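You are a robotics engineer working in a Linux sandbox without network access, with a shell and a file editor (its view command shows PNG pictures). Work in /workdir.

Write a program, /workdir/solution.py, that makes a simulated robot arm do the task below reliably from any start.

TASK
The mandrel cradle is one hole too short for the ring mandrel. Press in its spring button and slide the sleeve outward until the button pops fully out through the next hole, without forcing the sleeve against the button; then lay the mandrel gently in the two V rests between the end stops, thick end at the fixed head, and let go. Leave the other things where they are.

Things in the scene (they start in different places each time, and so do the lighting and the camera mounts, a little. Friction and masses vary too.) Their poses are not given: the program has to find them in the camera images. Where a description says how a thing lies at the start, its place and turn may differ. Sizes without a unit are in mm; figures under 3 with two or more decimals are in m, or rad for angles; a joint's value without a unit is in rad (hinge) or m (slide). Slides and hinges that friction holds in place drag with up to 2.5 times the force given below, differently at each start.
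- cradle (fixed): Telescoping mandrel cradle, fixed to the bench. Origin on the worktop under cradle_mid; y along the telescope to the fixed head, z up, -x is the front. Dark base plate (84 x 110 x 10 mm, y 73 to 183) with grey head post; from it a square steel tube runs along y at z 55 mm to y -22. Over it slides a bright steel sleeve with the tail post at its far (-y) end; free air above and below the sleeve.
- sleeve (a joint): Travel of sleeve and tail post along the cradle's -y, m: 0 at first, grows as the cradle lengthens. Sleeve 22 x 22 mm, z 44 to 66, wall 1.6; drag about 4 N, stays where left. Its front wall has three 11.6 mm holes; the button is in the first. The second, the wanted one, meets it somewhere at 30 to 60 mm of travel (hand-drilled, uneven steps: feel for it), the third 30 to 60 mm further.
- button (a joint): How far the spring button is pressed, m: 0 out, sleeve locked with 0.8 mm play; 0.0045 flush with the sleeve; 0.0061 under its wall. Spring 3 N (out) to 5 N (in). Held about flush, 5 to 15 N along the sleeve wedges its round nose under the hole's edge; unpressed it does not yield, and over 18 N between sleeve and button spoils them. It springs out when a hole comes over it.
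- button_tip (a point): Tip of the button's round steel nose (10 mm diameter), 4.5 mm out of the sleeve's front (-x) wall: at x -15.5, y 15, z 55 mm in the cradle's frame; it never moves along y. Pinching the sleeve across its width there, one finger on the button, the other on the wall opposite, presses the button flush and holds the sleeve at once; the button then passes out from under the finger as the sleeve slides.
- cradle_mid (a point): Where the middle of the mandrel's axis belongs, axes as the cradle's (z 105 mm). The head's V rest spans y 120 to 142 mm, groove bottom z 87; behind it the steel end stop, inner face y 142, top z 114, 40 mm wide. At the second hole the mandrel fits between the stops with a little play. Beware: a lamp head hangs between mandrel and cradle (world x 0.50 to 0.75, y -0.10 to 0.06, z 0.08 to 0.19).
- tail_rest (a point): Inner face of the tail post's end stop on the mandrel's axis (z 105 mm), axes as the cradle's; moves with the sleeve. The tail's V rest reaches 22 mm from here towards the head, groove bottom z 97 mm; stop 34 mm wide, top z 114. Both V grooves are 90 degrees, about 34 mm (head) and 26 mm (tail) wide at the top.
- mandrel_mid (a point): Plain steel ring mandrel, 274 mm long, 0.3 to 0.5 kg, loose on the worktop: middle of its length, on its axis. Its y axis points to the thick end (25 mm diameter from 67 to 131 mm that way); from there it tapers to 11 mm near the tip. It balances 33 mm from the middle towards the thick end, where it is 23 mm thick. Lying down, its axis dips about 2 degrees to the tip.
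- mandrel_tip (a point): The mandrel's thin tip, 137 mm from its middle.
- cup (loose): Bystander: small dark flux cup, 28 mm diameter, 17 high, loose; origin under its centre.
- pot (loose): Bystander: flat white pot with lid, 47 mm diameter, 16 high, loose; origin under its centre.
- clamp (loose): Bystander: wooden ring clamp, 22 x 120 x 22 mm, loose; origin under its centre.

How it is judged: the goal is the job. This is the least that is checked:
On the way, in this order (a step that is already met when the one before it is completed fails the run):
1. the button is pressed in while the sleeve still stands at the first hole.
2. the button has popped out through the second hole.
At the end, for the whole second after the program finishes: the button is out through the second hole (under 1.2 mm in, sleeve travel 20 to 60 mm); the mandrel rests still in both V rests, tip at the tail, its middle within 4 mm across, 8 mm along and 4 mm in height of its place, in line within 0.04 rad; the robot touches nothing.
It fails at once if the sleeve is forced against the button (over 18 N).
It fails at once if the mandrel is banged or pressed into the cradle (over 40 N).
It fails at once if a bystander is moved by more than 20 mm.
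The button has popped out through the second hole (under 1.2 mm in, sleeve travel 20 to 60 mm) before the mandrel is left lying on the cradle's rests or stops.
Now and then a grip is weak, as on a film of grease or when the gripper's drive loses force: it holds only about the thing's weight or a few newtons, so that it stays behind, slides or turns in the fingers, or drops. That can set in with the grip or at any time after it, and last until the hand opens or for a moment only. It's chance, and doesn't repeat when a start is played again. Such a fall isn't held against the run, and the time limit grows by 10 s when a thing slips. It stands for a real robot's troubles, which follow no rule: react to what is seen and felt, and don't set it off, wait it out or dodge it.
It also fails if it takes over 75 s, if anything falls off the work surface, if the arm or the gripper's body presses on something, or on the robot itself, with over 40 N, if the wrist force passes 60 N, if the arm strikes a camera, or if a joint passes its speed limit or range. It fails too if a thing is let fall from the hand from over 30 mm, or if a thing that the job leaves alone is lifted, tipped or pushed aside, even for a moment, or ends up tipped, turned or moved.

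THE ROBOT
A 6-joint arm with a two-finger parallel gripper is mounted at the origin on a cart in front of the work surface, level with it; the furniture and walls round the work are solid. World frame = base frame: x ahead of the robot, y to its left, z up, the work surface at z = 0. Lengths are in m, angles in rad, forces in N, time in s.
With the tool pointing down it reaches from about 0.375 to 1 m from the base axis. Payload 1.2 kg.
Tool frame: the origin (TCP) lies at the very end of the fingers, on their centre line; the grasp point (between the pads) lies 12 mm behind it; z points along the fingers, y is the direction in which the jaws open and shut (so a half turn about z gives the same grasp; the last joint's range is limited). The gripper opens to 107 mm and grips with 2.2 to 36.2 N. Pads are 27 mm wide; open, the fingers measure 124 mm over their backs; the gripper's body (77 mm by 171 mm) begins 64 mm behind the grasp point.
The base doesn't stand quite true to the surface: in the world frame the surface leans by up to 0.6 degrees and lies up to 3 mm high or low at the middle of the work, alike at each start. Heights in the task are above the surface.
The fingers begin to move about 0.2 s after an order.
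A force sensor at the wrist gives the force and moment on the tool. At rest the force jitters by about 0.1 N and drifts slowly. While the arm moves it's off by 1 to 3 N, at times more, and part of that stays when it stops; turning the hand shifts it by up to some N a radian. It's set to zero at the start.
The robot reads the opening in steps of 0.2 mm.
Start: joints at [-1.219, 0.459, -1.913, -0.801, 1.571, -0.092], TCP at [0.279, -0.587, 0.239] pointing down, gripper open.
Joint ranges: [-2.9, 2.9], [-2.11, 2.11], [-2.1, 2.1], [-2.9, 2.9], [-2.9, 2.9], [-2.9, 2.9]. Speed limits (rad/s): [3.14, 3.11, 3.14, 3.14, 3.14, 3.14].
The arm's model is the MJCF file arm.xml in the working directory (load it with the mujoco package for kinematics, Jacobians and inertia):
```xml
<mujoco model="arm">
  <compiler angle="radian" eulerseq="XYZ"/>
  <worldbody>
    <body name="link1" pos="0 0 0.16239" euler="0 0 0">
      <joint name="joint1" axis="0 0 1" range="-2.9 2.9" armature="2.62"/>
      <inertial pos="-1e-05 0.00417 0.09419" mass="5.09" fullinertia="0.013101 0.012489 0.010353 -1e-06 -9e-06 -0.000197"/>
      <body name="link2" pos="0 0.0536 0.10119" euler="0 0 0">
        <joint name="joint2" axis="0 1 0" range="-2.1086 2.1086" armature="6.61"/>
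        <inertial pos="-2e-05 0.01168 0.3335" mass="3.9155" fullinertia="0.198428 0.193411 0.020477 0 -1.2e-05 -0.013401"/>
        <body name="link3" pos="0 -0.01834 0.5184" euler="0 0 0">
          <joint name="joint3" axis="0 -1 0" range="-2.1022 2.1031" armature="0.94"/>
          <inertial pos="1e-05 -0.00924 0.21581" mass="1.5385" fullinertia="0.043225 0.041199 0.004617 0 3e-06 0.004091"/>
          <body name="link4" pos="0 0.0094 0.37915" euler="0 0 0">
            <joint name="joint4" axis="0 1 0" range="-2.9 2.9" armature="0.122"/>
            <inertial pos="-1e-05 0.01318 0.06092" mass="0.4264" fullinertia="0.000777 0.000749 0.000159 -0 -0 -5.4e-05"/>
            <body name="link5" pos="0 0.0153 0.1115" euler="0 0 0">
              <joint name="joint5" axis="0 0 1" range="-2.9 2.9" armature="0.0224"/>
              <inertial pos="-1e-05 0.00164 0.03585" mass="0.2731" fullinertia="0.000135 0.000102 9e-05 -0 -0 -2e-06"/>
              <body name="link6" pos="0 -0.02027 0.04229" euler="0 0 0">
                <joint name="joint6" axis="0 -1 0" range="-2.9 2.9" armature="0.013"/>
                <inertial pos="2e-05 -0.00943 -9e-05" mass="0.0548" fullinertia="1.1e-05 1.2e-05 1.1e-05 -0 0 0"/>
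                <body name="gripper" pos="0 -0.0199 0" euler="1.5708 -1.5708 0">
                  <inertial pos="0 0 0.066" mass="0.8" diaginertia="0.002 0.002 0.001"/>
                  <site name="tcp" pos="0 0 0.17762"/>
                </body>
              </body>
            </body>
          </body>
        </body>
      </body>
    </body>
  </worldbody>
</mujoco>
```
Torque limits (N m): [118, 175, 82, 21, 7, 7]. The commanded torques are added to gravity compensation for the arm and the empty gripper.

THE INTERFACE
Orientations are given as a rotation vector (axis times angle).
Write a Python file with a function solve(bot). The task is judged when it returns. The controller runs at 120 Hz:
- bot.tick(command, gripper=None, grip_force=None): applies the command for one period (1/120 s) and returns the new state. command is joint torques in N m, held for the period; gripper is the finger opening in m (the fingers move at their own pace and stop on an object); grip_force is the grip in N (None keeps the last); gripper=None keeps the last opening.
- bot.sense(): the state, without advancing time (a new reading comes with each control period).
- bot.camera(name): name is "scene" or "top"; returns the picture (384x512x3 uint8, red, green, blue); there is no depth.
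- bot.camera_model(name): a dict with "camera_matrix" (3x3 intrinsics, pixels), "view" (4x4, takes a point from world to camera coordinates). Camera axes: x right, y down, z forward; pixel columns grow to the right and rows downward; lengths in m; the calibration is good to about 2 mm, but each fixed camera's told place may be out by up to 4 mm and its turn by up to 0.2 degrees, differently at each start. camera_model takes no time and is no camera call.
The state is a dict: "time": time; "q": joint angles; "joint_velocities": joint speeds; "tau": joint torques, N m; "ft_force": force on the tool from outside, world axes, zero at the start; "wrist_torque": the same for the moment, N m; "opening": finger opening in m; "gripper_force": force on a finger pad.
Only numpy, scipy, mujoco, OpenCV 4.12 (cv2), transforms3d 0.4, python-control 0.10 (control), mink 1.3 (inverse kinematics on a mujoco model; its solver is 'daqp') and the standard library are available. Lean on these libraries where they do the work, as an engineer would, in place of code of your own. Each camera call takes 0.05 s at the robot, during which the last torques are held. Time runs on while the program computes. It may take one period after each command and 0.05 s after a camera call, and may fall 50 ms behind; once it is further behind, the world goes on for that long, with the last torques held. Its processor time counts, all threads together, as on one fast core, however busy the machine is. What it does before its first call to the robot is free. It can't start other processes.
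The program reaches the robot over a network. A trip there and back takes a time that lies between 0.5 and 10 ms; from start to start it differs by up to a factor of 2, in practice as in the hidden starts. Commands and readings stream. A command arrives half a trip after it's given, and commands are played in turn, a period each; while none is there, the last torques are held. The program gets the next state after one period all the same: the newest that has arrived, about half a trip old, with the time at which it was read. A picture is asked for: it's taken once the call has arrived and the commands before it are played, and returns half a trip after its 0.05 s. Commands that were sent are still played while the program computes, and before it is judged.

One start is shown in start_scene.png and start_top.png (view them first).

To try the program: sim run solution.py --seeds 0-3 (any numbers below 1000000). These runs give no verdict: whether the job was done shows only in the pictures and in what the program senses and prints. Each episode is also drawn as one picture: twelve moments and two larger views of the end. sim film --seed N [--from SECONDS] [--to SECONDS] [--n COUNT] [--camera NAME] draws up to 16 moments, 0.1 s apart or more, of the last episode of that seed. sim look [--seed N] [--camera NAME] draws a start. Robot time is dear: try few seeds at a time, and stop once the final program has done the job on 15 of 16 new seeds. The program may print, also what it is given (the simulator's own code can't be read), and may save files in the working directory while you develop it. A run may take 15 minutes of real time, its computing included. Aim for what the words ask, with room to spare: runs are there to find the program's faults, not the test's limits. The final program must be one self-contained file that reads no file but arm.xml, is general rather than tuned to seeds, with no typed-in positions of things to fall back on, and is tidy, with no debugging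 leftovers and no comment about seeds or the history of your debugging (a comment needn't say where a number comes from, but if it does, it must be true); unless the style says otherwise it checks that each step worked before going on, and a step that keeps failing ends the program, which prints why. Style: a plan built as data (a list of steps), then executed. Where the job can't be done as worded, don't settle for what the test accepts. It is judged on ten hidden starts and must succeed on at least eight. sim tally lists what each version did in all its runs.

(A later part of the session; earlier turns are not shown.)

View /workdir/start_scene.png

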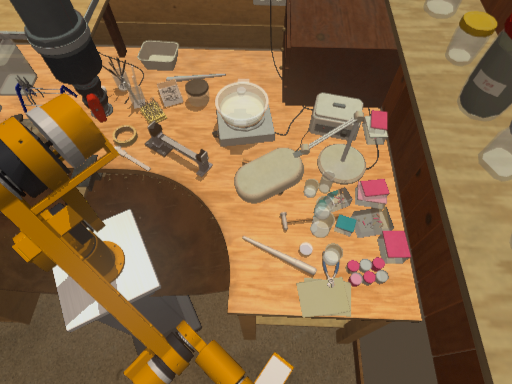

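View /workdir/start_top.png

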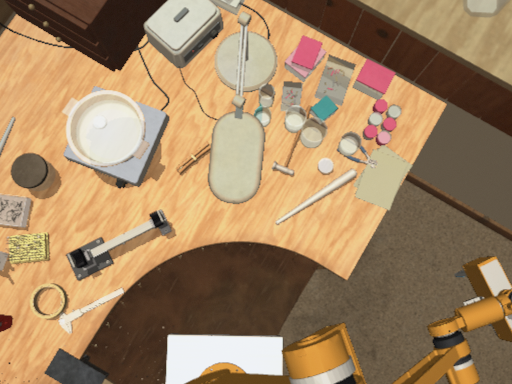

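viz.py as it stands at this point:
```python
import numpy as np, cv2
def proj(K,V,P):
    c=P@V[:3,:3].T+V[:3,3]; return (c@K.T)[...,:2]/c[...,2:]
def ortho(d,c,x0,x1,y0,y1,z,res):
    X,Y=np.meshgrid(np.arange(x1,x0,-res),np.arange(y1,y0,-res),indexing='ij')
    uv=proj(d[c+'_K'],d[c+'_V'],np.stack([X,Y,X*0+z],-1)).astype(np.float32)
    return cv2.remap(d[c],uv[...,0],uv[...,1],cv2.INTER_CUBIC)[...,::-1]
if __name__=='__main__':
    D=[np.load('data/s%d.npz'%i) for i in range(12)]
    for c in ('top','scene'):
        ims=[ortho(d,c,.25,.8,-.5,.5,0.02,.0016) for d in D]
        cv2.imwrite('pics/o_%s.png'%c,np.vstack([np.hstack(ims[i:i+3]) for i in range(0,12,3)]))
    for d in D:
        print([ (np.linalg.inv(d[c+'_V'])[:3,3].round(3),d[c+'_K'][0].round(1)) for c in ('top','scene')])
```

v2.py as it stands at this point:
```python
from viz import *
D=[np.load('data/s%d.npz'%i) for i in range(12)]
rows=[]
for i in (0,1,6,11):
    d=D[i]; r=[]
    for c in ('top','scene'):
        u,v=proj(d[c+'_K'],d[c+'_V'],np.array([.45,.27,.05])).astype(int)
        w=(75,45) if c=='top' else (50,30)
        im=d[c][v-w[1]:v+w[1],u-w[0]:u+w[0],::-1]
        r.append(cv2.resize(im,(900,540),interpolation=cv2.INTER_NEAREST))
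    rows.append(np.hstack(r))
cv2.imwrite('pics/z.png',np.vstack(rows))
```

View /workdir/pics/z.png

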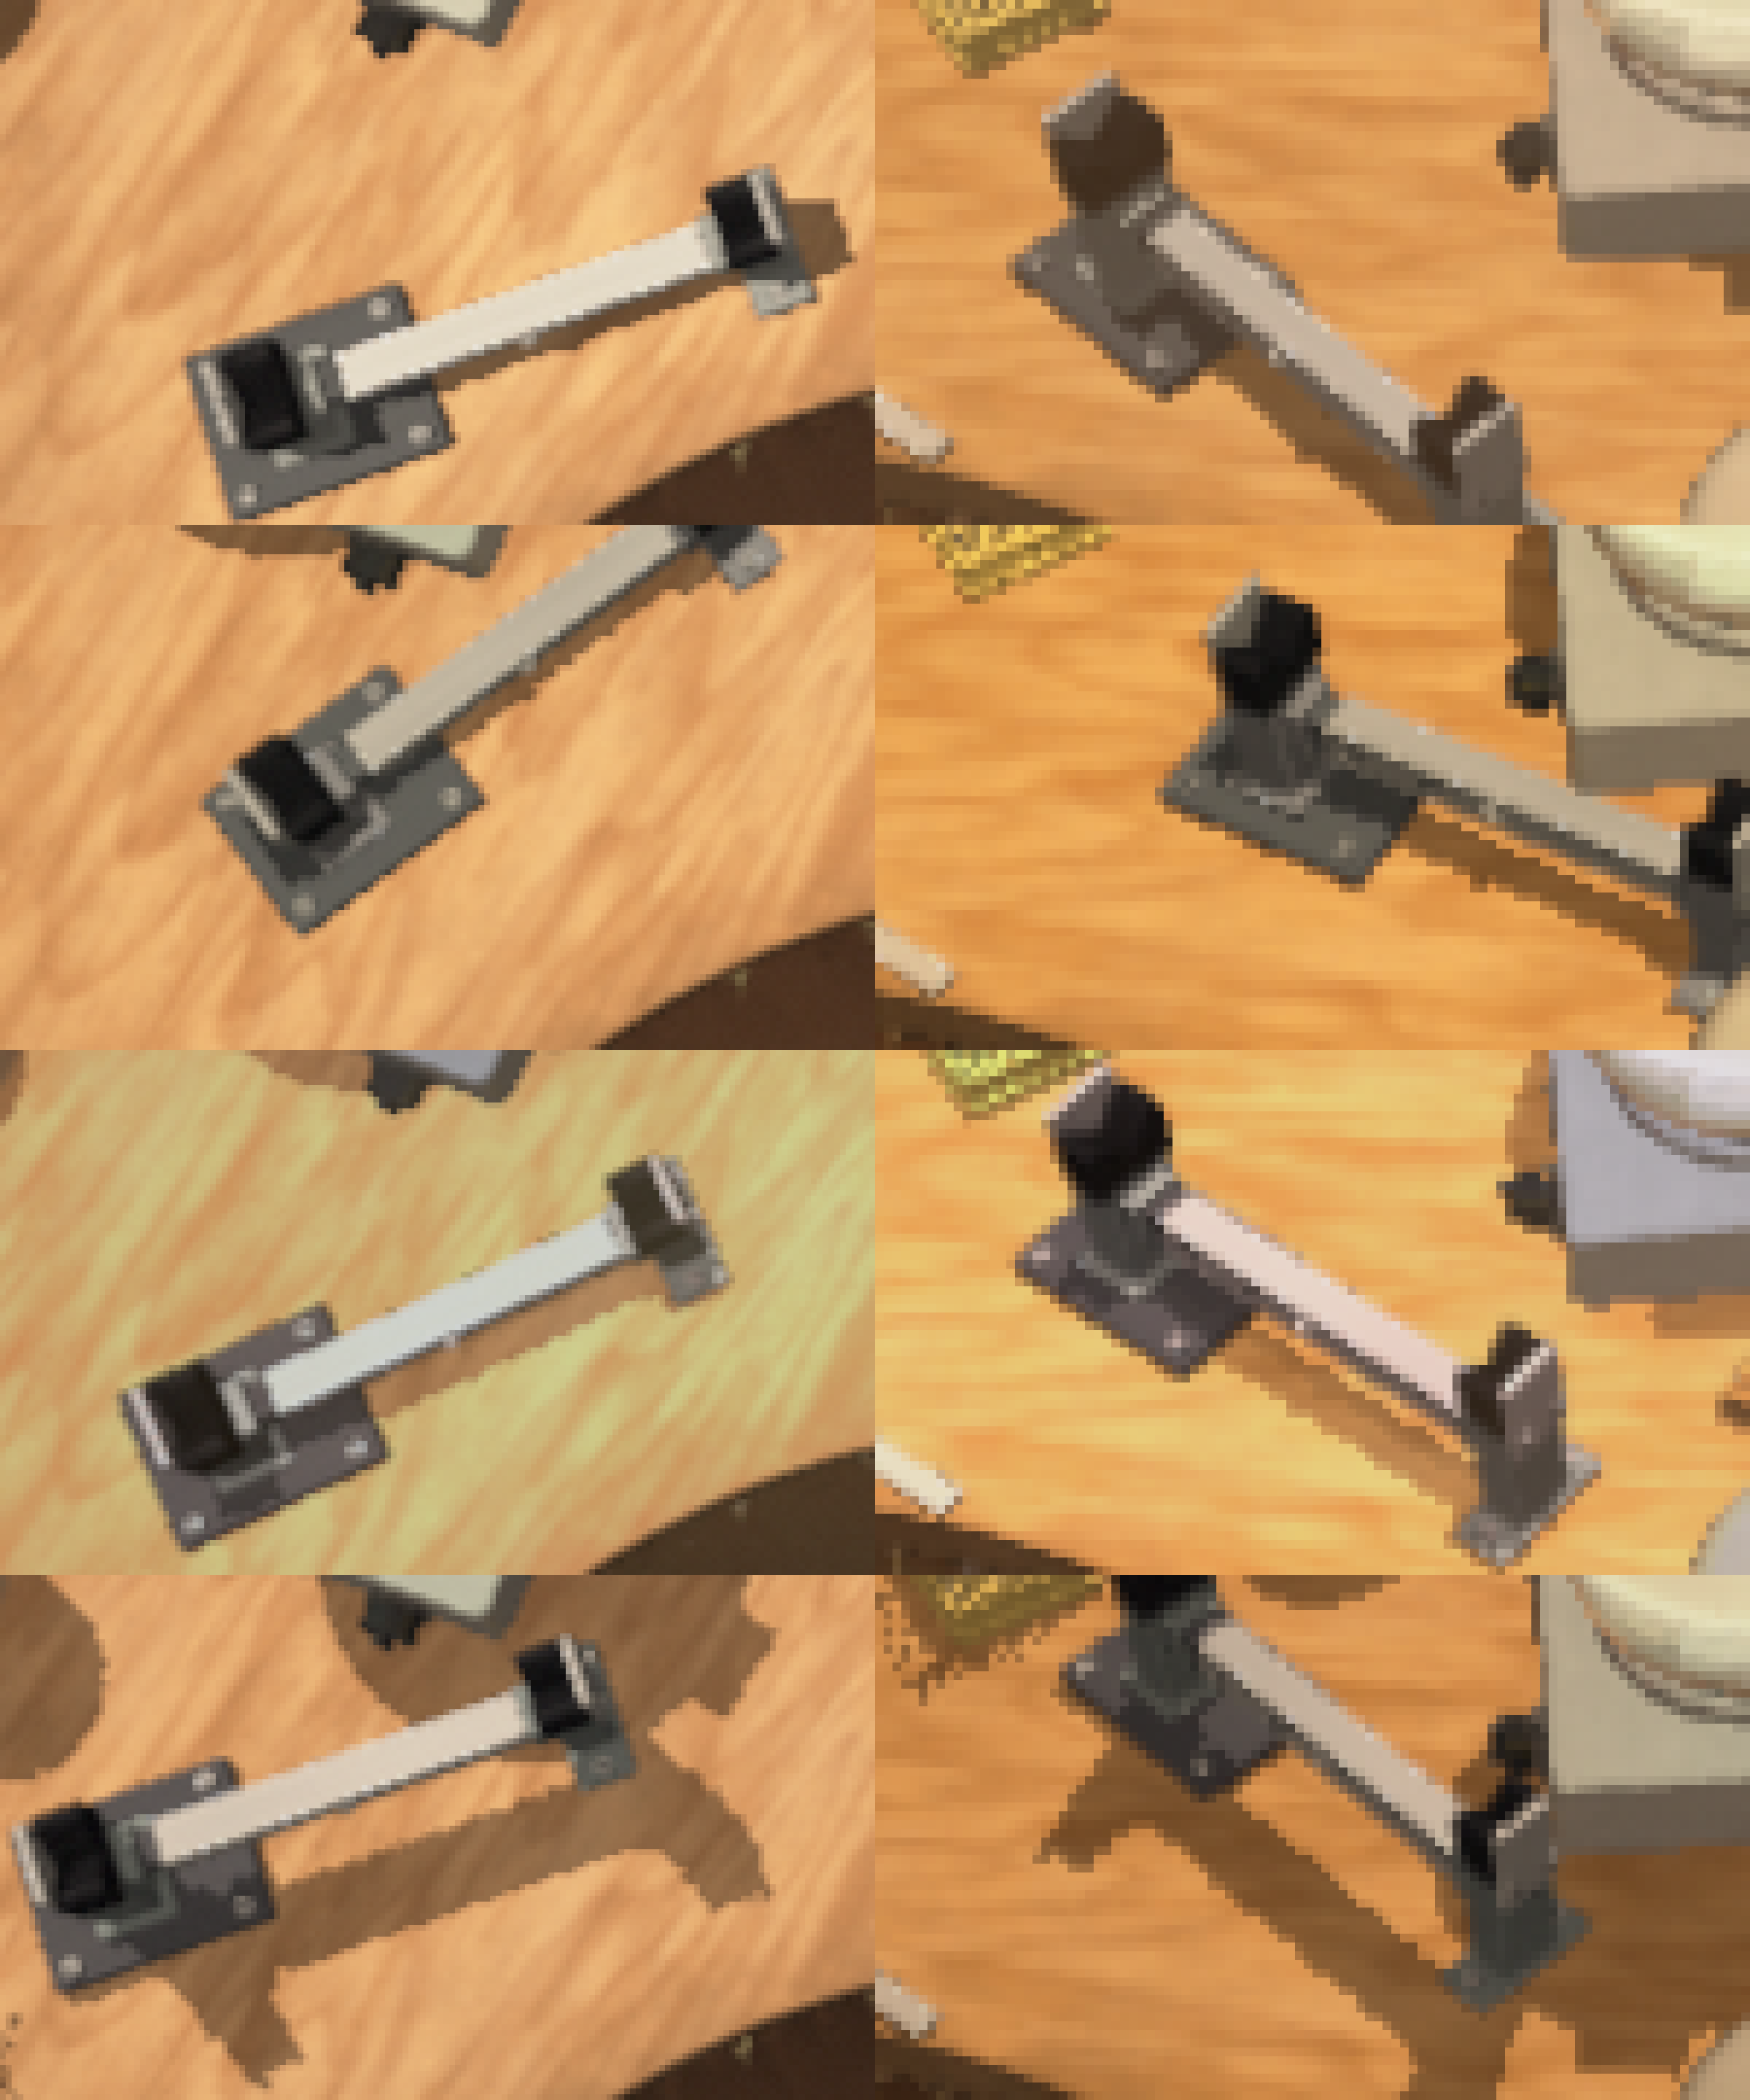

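```bash
cd /workdir; cat > vis0.py <<'E'
import numpy as np, cv2, time, itertools
from viz import proj
class View:
    def __init__(s,img,K,V):
        s.K,s.V=K,V; s.rgb=img.astype(np.float32)
        r,g,b=cv2.split(s.rgb)
        top=np.maximum(r,g)
        s.grey=np.clip((b+20)/(top+20),0,1)
        s.light=np.log(s.rgb.mean(2)+20)
    def sample(s,f,P):
        uv=proj(s.K,s.V,P).astype(np.float32)
        return cv2.remap(f,uv[...,0],uv[...,1],cv2.INTER_LINEAR,borderMode=cv2.BORDER_REPLICATE)
def place(poses,pts):
    c,s=np.cos(poses[:,2:3]),np.sin(poses[:,2:3])
    x=poses[:,0:1]+c*pts[:,0]-s*pts[:,1]; y=poses[:,1:2]+s*pts[:,0]+c*pts[:,1]
    return np.stack([x,y,x*0+pts[:,2]],-1)
def line(a,b,n): return np.linspace(a,b,n)*1e-3
def edge(a,b,n,out,h=2.):
    p=line(a,b,n); o=np.array(out)*h*1e-3
    return p-o,p+o
def score(v,poses):
    E=[edge((-11,-60,44),(-11,65,44),20,(-1,0,0)),edge((11,-60,66),(11,65,66),20,(1,0,0)),
       edge((-42,78,0),(-42,178,0),15,(-1,0,0)),edge((42,78,10),(42,110,10),6,(1,0,0)),
       edge((-40,183,10),(-15,183,10),8,(0,1,0)),edge((-40,73,0),(-20,73,0),5,(0,-1,0))]
    i=np.vstack([e[0] for e in E]);o=np.vstack([e[1] for e in E])
    return (v.sample(v.grey,place(poses,i))-v.sample(v.grey,place(poses,o))).mean(1)
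def coarse(v,poses):
    f=lambda F,p: v.sample(F,place(poses,p)).mean(1)
    sl=line((0,-50,66),(0,90,66),6)
    side=np.vstack([line((-24,-50,55),(-24,55,55),4),line((22,-50,55),(22,55,55),4)])
    hv=np.array([[-8,131,98],[8,131,98]])*1e-3
    pl=np.array([[-33,95,10],[-33,130,10],[-33,160,10]])*1e-3
    return 2*(f(v.grey,sl)+f(v.grey,pl)-2*f(v.grey,side))+f(v.light,sl)-.5*f(v.light,hv)-.5*f(v.light,pl)
def climb(fn,p,step,n):
    G=np.array(list(itertools.product(range(-2,3),repeat=len(p))))
    step=np.array(step)
    for _ in range(n):
        c=p+G*step; sc=fn(c); p=c[sc.argmax()]; step=step*.6
    return p,sc.max()
if __name__=='__main__':
    acc={}; P=[]
    for i in range(12):
        d=np.load('data/s%d.npz'%i); v=View(d['top'],d['top_K'],d['top_V']); t=time.time()
        G=np.array(list(itertools.product(np.arange(.33,.62,.006),np.arange(.1,.42,.01),np.arange(0,.9,.06))))
        sc=coarse(v,G); p=G[sc.argmax()]
        p,s=climb(lambda c:coarse(v,c),p,(.003,.005,.03),3)
        p2,s2=climb(lambda c:score(v,c),p,(.002,.003,.015),7)
        print(i,p.round(4),p2.round(4),s,s2,time.time()-t); P.append(p2)
        for z in (.01,.066,.104,.114):
            X,Y=np.meshgrid(np.arange(.06,-.06,-.00025),np.arange(.2,-.15,-.00025),indexing='ij')
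            W=place(p2[None],np.stack([X.ravel(),Y.ravel(),X.ravel()*0+z],-1)).reshape(*X.shape,3)
            im=v.sample(v.rgb,W); acc.setdefault(z,[]).append(im)
    np.save('data/P.npy',P)
    out=np.vstack([np.mean(a,0) for a in acc.values()])[...,::-1].astype(np.uint8).copy()
    for k in range(4):
        for y in range(200,-150,-10):
            u=(200-y)*4; cv2.line(out,(u,k*480),(u,k*480+(20 if y%50 else 480)),(255,0,0),1)
        cv2.line(out,(0,k*480+240),(1400,k*480+240),(0,0,255),1)
    cv2.imwrite('pics/z.png',out)
    out=np.vstack([a[120:360] for a in acc[.114][:8]])[...,::-1].astype(np.uint8).copy()
    for y in (142,120,-100,-120): cv2.line(out,((200-y)*4,0),((200-y)*4,3000),(255,0,0),1)
    cv2.imwrite('pics/z2.png',out)
E
python vis0.py
```

View /workdir/pics/z.png

View /workdir/pics/z2.png

```text
0 [0.432 0.223 0.3  ] [0.4357 0.2156 0.3487] 2.700636 0.2396646 0.062203407287597656
1 [0.5275 0.222  0.564 ] [0.5279 0.2254 0.6262] 2.576294 0.24365513 0.051079511642456055
2 [0.4331 0.22   0.4008] [0.4335 0.2128 0.3747] 2.8271863 0.24290922 0.05132436752319336
3 [0.4222 0.2468 0.5616] [0.4177 0.2564 0.5214] 2.7035263 0.22609206 0.051405906677246094
4 [0.485  0.2482 0.3504] [0.4823 0.2489 0.3667] 2.712773 0.21126895 0.05122709274291992
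5 [0.4627 0.2812 0.4344] [0.4582 0.2829 0.429 ] 2.8083737 0.21056032 0.05180764198303223
6 [0.452  0.2582 0.4584] [0.4571 0.2548 0.4613] 2.6239326 0.24653824 0.05533576011657715
7 [0.4783 0.293  0.384 ] [0.4817 0.2887 0.414 ] 2.6864913 0.23197842 0.05267691612243652
8 [0.4163 0.2738 0.5892] [0.4073 0.2762 0.5847] 2.913963 0.23613629 0.05267071723937988
9 [0.498 0.26  0.588] [0.4969 0.2716 0.5784] 2.834067 0.22868481 0.05165672302246094
10 [0.4308 0.225  0.414 ] [0.4248 0.2222 0.3874] 2.0945342 0.21526642 0.05237936973571777
11 [0.4831 0.29   0.3792] [0.4842 0.3014 0.3574] 2.977936 0.24127403 0.04996752738952637
```

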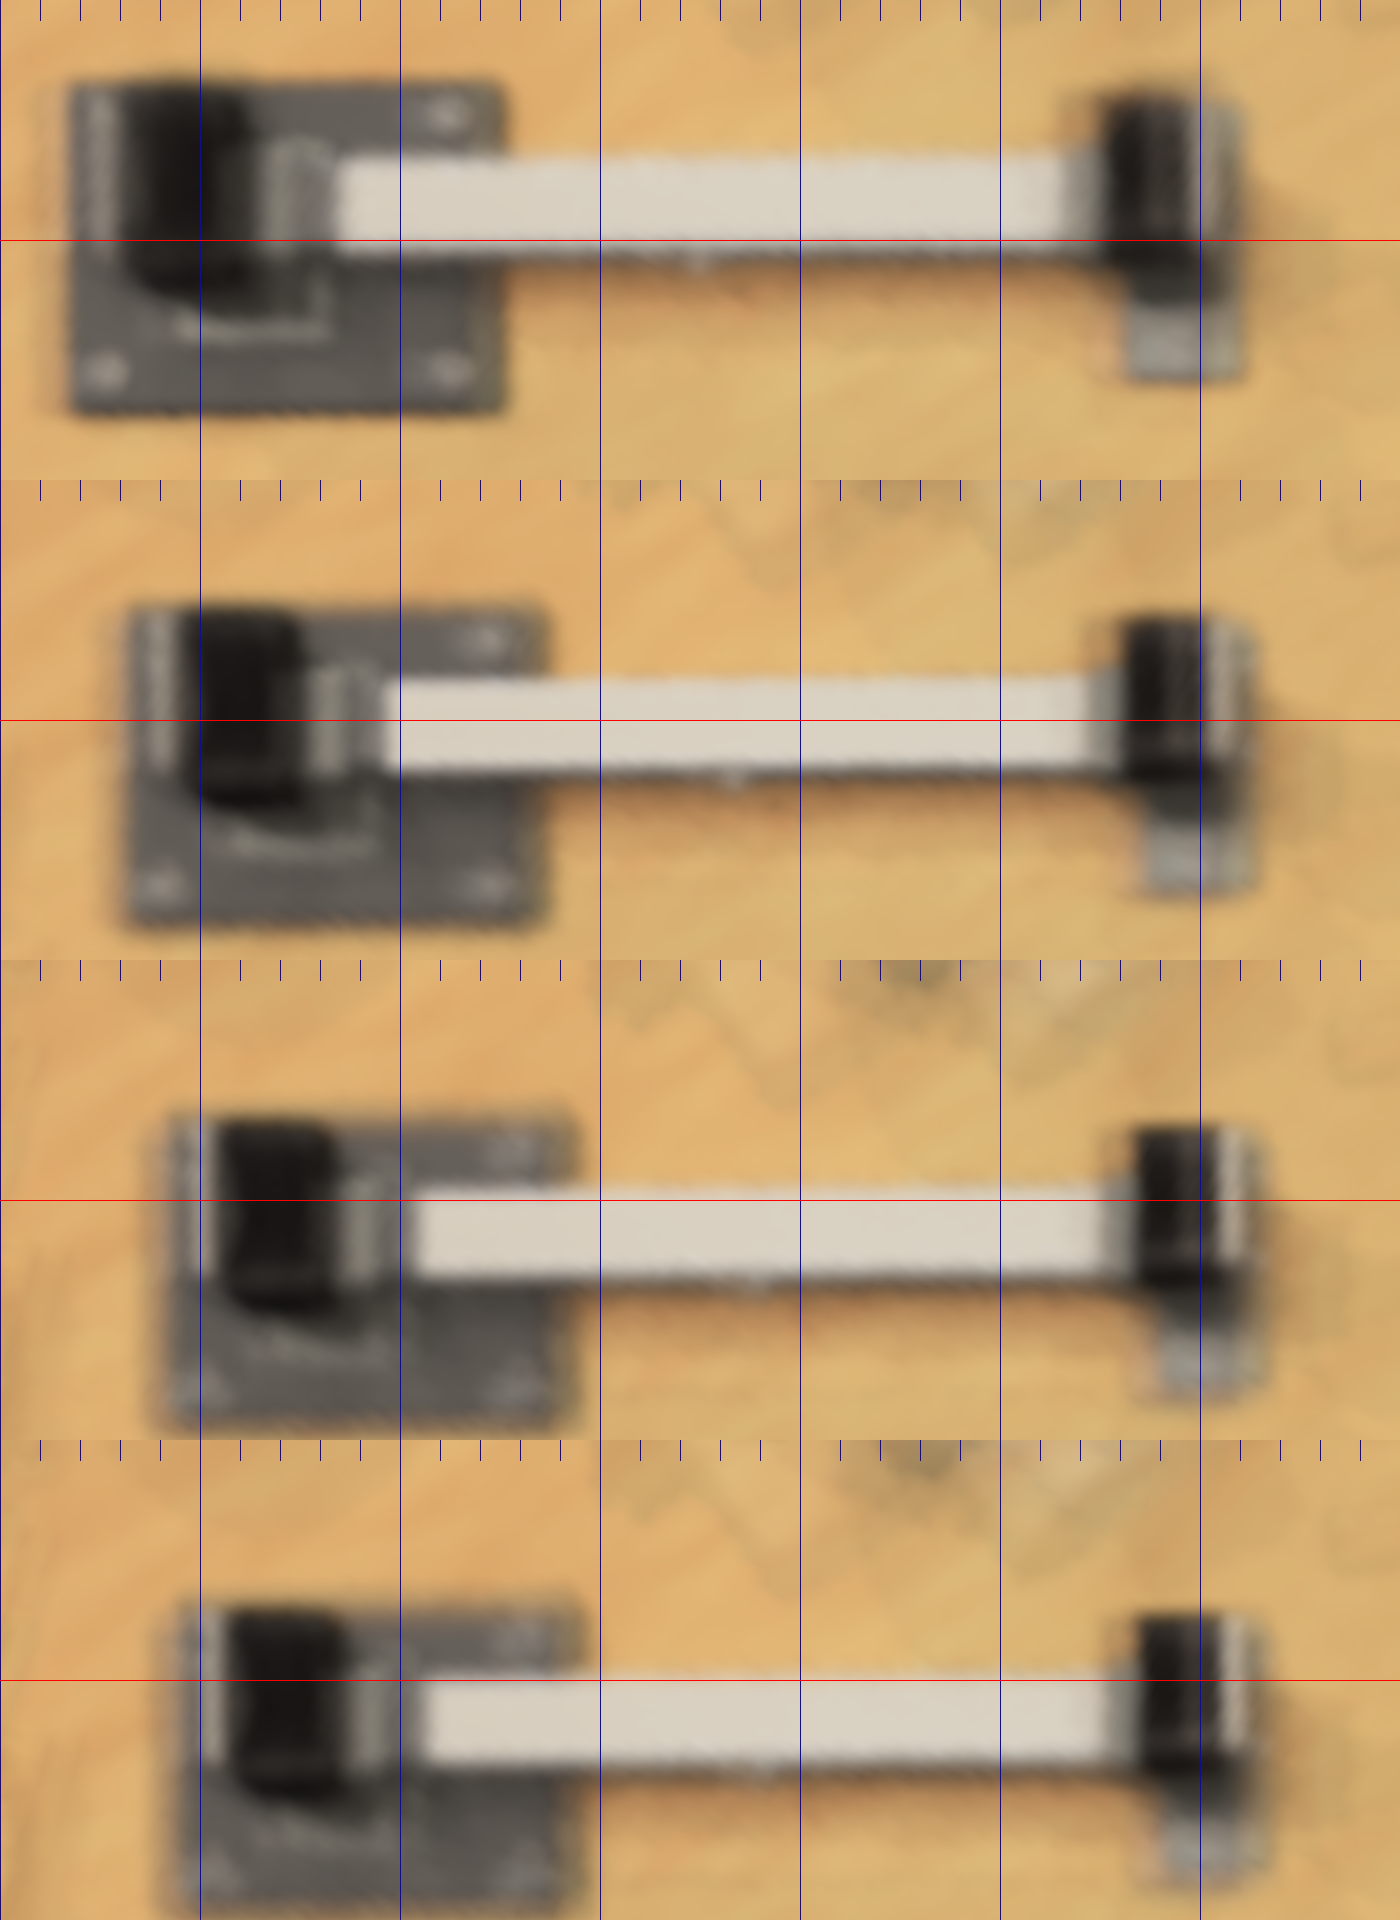

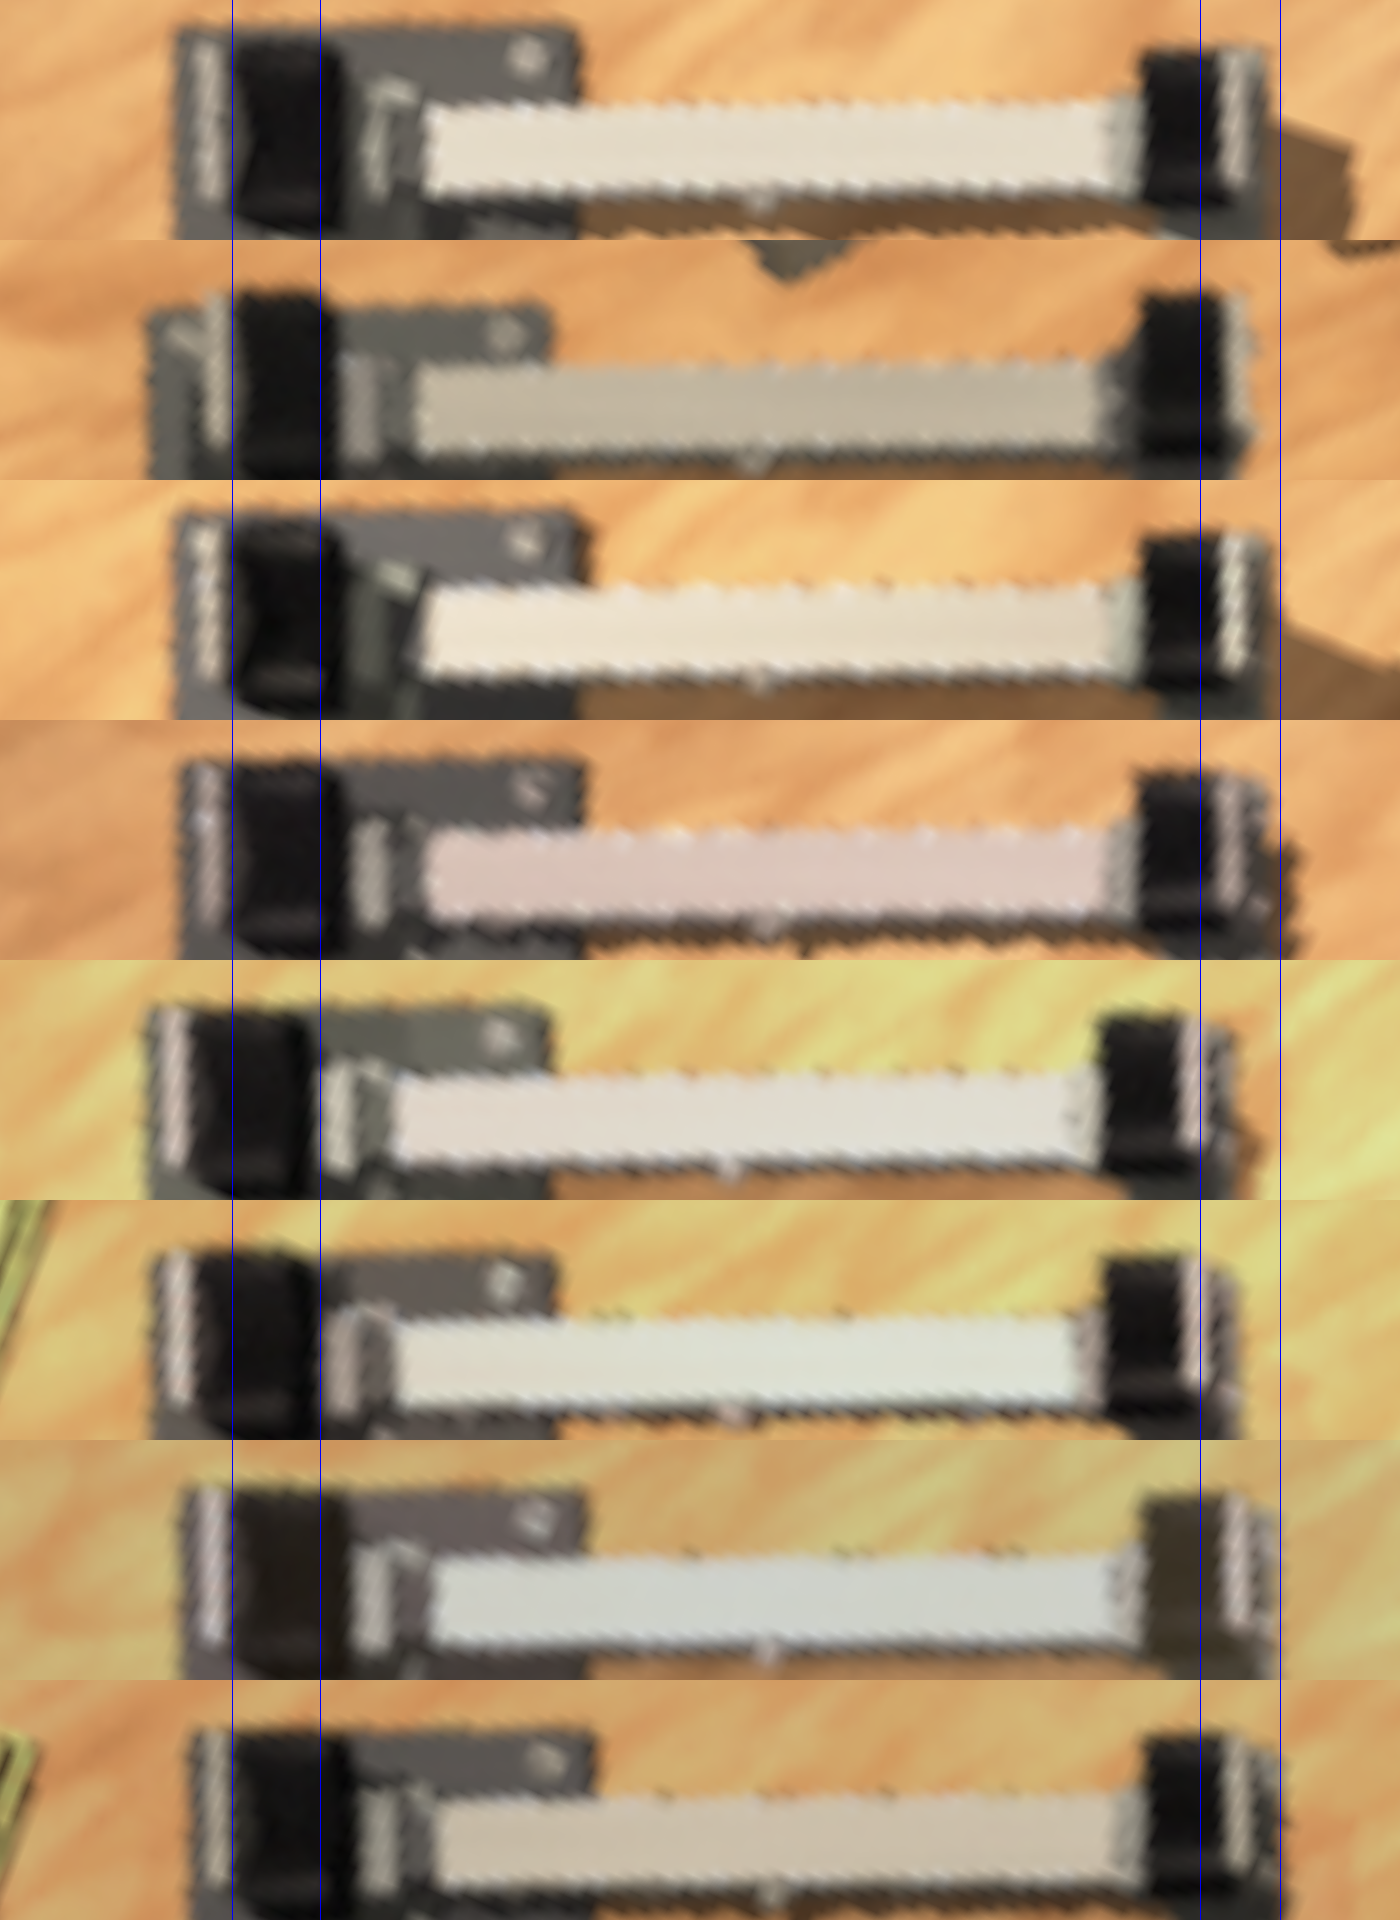

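```bash
cd /workdir; cat > arm0.py <<'E'
import numpy as np, mujoco, cv2
from scipy.spatial.transform import Rotation as Rot
DT=1/120
DOWN=np.array([[0,1,0],[1,0,0],[0,0,-1.]])
def hand_rot(p):
    c,s,cp,sp=np.cos(p[3]),np.sin(p[3]),np.cos(p[4]),np.sin(p[4])
    return np.array([[c,-s,0],[s,c,0],[0,0,1]])@np.array([[1,0,0],[0,cp,-sp],[0,sp,cp]])@DOWN
class Arm:
    def __init__(s,bot):
        s.m=mujoco.MjModel.from_xml_path('arm.xml'); s.d=mujoco.MjData(s.m); s.bot=bot
        s.s=bot.sense(); s.qr=s.s['q'].copy(); s.vr=np.zeros(6); s.I=np.zeros(6)
        p,R,J=s.fk(s.qr); s.pose=np.r_[p,np.arctan2(R[1,1],R[0,1]),0]; s.log=[]; s.w=18; s.hist=[s.qr.copy()]*3; s.vh=[s.vr]*3
    def fk(s,q):
        s.d.qpos[:]=q; mujoco.mj_kinematics(s.m,s.d); mujoco.mj_comPos(s.m,s.d)
        J=np.zeros((6,6)); mujoco.mj_jacSite(s.m,s.d,J[:3],J[3:],0)
        return s.d.site_xpos[0].copy(),s.d.site_xmat[0].reshape(3,3).copy(),J
    def step(s,pose,g=None):
        q=s.qr.copy(); R=hand_rot(pose)
        for _ in range(2):
            p,Rq,J=s.fk(q); q+=np.linalg.solve(J,np.r_[pose[:3]-p,cv2.Rodrigues(R@Rq.T)[0].ravel()])
        v=(q-s.qr)/DT; a=(v-s.vr)/DT; s.qr,s.vr,s.pose=q,v,pose
        s.hist=s.hist[1:]+[q]; s.vh=s.vh[1:]+[v]
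        s.d.qpos[:]=s.s['q']; s.d.qvel[:]=v; mujoco.mj_forward(s.m,s.d)
        M=np.zeros((6,6)); mujoco.mj_fullM(s.m,M,s.d.qM) if False else None
        e=s.hist[0]-s.s['q']; ev=s.vh[0]-s.s['joint_velocities']; s.I+=e*DT
        w=s.w; acc=a+w*w*e+1.7*w*ev+w**3*.2*s.I
        tau=np.zeros(6); mujoco.mj_mulM(s.m,s.d,tau,acc)
        s.s=s.bot.tick(tau,gripper=g); t=s.s
        s.log.append(np.r_[t['time'],t['q'],t['joint_velocities'],t['tau'],t['ft_force'],t['wrist_torque'],t['opening'],t['gripper_force'],q,v,tau,s.d.qfrc_bias])
    def move(s,goal,T,g=None):
        a=s.pose.copy(); n=int(T/DT)
        for k in range(1,n+1):
            u=k/n; s.step(a+(np.array(goal)-a)*u**3*(10-15*u+6*u*u),g)
def solve(bot):
    A=Arm(bot); print(A.pose); y0=A.pose[3]
    A.move(A.pose,.3)
    A.move([.43,-.25,.25,y0+.5,0],1.8); A.move(A.pose,.5,.05)
    A.move([.43,.22,.25,.35,0],2); A.move(A.pose,.5,0.0)
    for k in range(3):
        p=A.pose.copy(); p[k]-=.015; A.move(p,1); A.move(p,.3)
    A.move([.43,.22,.2,.35,.3],1); A.move(A.pose,.3)
    np.savez('data/id.npz',log=A.log,top=bot.camera('top'),scene=bot.camera('scene'))
E
sim run arm0.py --seeds 0-0; python -c "import matplotlib; print(matplotlib.__version__)"; ls pics
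```

```text
seed 0: stopped at 9.52 s: joint 4 passed its speed limit (9.52 s)
  peaks (forces smoothed over 0.04 s; joint_speed as a share of its limit): {'wrist_N': 6.99, 'joint_speed': 1.15}
  printed:
    [ 0.27896469 -0.58673492  0.23785536 -2.69780103  0.        ]
seed 0 drawn, picture: /workdir/pics/film_13_0.png
1 run
3.11.2
film_13_0.png
look_1.png
look_2.png
o_scene.png
o_top.png
z.png
z2.png
```

View /workdir/pics/film_13_0.png

```bash
cd /workdir; cat > k.py <<'E'
from arm0 import *
np.set_printoptions(precision=3,suppress=True,linewidth=150)
class B:
    def sense(s): return {'q':np.array([-1.219, 0.459, -1.913, -0.801, 1.571, -0.092])}
A=Arm(B())
def ik(pose,q):
    q=q.copy();R=hand_rot(pose)
    for _ in range(60):
        p,Rq,J=A.fk(q); dq=np.linalg.solve(J,np.r_[pose[:3]-p,cv2.Rodrigues(R@Rq.T)[0].ravel()]); q+=dq*min(1,.2/max(1e-9,abs(dq).max()))
    return q
A.fk(A.qr); print(A.d.xpos)
for P in ([.43,-.25,.25,-2.2,0],[.43,.22,.25,.35,0],[.43,.22,.04,.35,0],[.45,0,.14,0,0],[.45,-.2,.0,0,0]):
    print(P,ik(np.array(P),A.qr),ik(np.array(P),np.array([0,.6,-1.9,2.2,-1.57,0])))
E
python k.py
```

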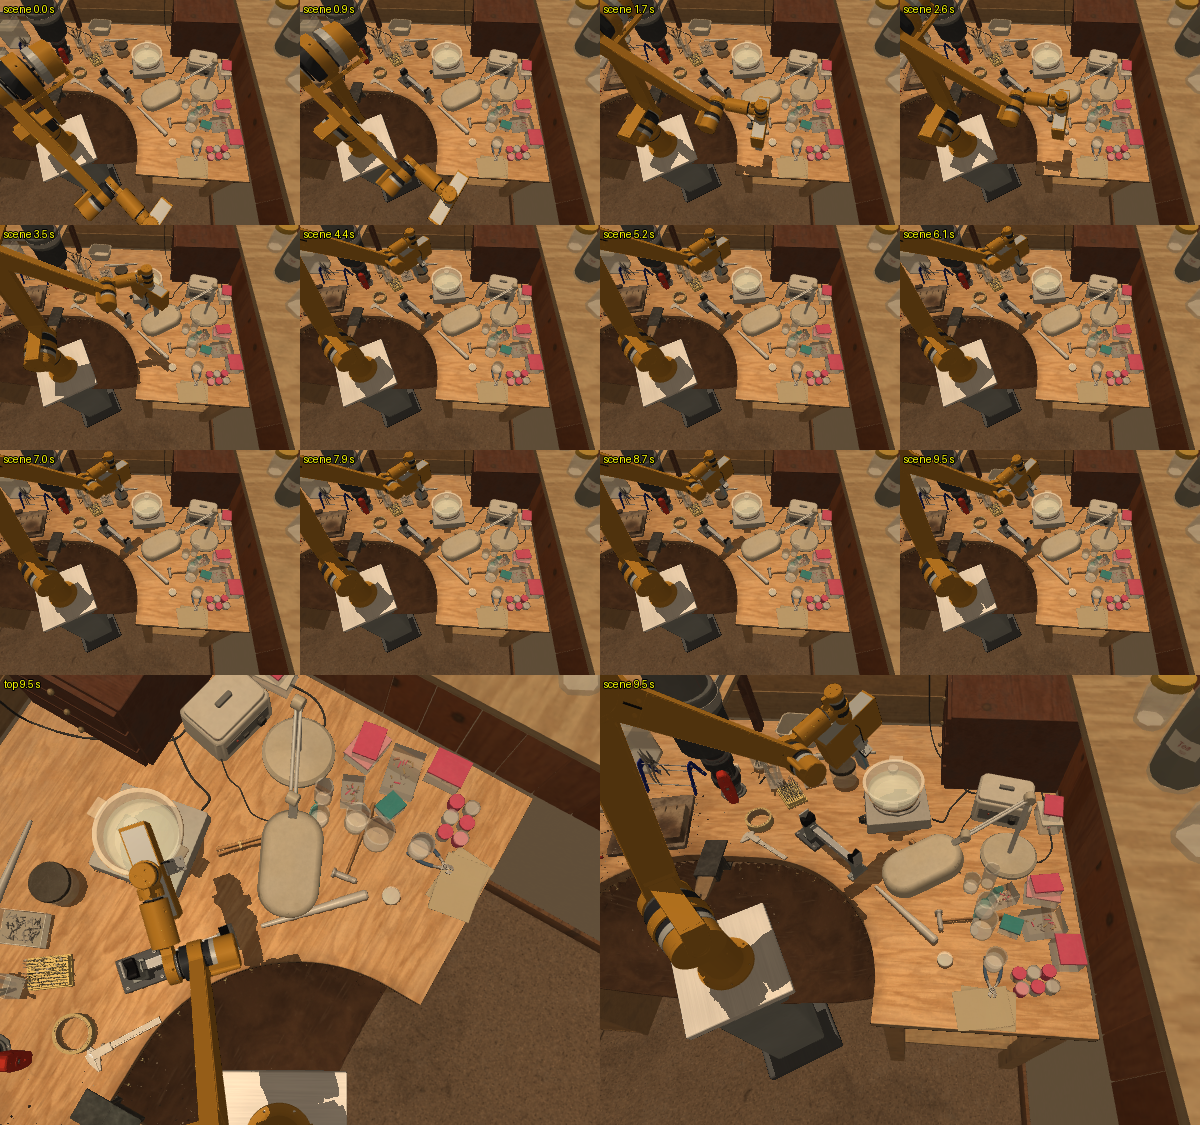

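```text
[[ 0.     0.     0.   ]
 [ 0.     0.     0.162]
 [ 0.05   0.018  0.264]
 [ 0.112 -0.203  0.728]
 [ 0.212 -0.448  0.456]
 [ 0.265 -0.547  0.456]
 [ 0.279 -0.587  0.436]
 [ 0.279 -0.587  0.416]]
[0.43, -0.25, 0.25, -2.2, 0] [-0.647  0.216 -2.277 -0.922  1.571 -0.018] [-0.647  0.678 -1.447  2.587 -1.571 -3.16 ]
[0.43, 0.22, 0.25, 0.35, 0] [ 0.348  0.193 -2.31  -0.933  1.571 -1.572] [ 0.348  0.654 -1.494  2.564 -1.571  1.569]
[0.43, 0.22, 0.04, 0.35, 0] [ 0.348  0.771 -2.465 -1.666  1.571 -1.572] [ 0.348  0.938 -1.601  2.174 -1.571  1.569]
[0.45, 0, 0.14, 0, 0] [-0.134  0.448 -2.514 -1.391  1.571 -1.704] [-0.134  0.746 -1.683  2.284 -1.571  1.437]
[0.45, -0.2, 0.0, 0, 0] [-0.54   0.887 -2.432 -1.748  1.571 -2.111] [-0.54   1.013 -1.564  2.135 -1.571  1.031]
```

```bash
cd /workdir; mkdir -p looks; time (for s in $(seq 100 163); do f=$(sim look --seed $s --camera top | sed 's/picture: //'); mv $f looks/t$s.png; done); ls looks | wc -l
cat > reg.py <<'E'
import numpy as np, cv2
from viz import *
d=np.load('data/s0.npz'); K,V=d['top_K'],d['top_V']
sift=cv2.SIFT_create(contrastThreshold=.01)
up=lambda im: cv2.resize(cv2.cvtColor(im,cv2.COLOR_RGB2GRAY),None,fx=2,fy=2,interpolation=cv2.INTER_CUBIC)
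k0,d0=sift.detectAndCompute(up(d['top']),None)
Hi=np.linalg.inv(K@V[:3][:,[0,1,3]])
ims=[]
for s in range(100,164):
    im=cv2.imread('looks/t%d.png'%s)[...,::-1].copy()
    k,de=sift.detectAndCompute(up(im),None)
    m=[a for a,b in cv2.BFMatcher().knnMatch(d0,de,k=2) if a.distance<.75*b.distance]
    p0=np.array([k0[a.queryIdx].pt for a in m])/2-.25; p=np.array([k[a.trainIdx].pt for a in m])/2-.25
    W=np.c_[p0,np.ones(len(p0))]@Hi.T; W=np.c_[W[:,:2]/W[:,2:],np.zeros(len(W))]
    ok,r,t,inl=cv2.solvePnPRansac(W,p,K,None,cv2.Rodrigues(V[:3,:3])[0],V[:3,3].copy().reshape(3,1),True,reprojectionError=1.)
    V2=np.eye(4); V2[:3,:3]=cv2.Rodrigues(r)[0]; V2[:3,3]=t.ravel()
    dd=dict(top=im,top_K=K,top_V=V2); np.savez('data/s%d.npz'%s,**dd)
    ims.append(ortho(dd,'top',.3,.72,-.48,.48,.012,.003))
cv2.imwrite('pics/z.png',np.vstack([np.hstack(ims[i:i+6]) for i in range(0,60,6)]))
E
python reg.py
cat > tri.py <<'E'
from viz import *
d=np.load('data/s0.npz')
ims=[np.hstack([ortho(d,c,.5,.95,-.5,.5,z,.0013) for c in ('top','scene')]) for z in (.03,.07,.11,.15)]
cv2.imwrite('pics/z2.png',np.vstack([cv2.addWeighted(i[:,:i.shape[1]//2],.5,i[:,i.shape[1]//2:],.5,0) for i in ims]))
E
python tri.py
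```

View /workdir/pics/z.png

View /workdir/pics/z2.png

```text
64

real	1m34.529s
user	0m1.486s
sys	0m0.349s
```

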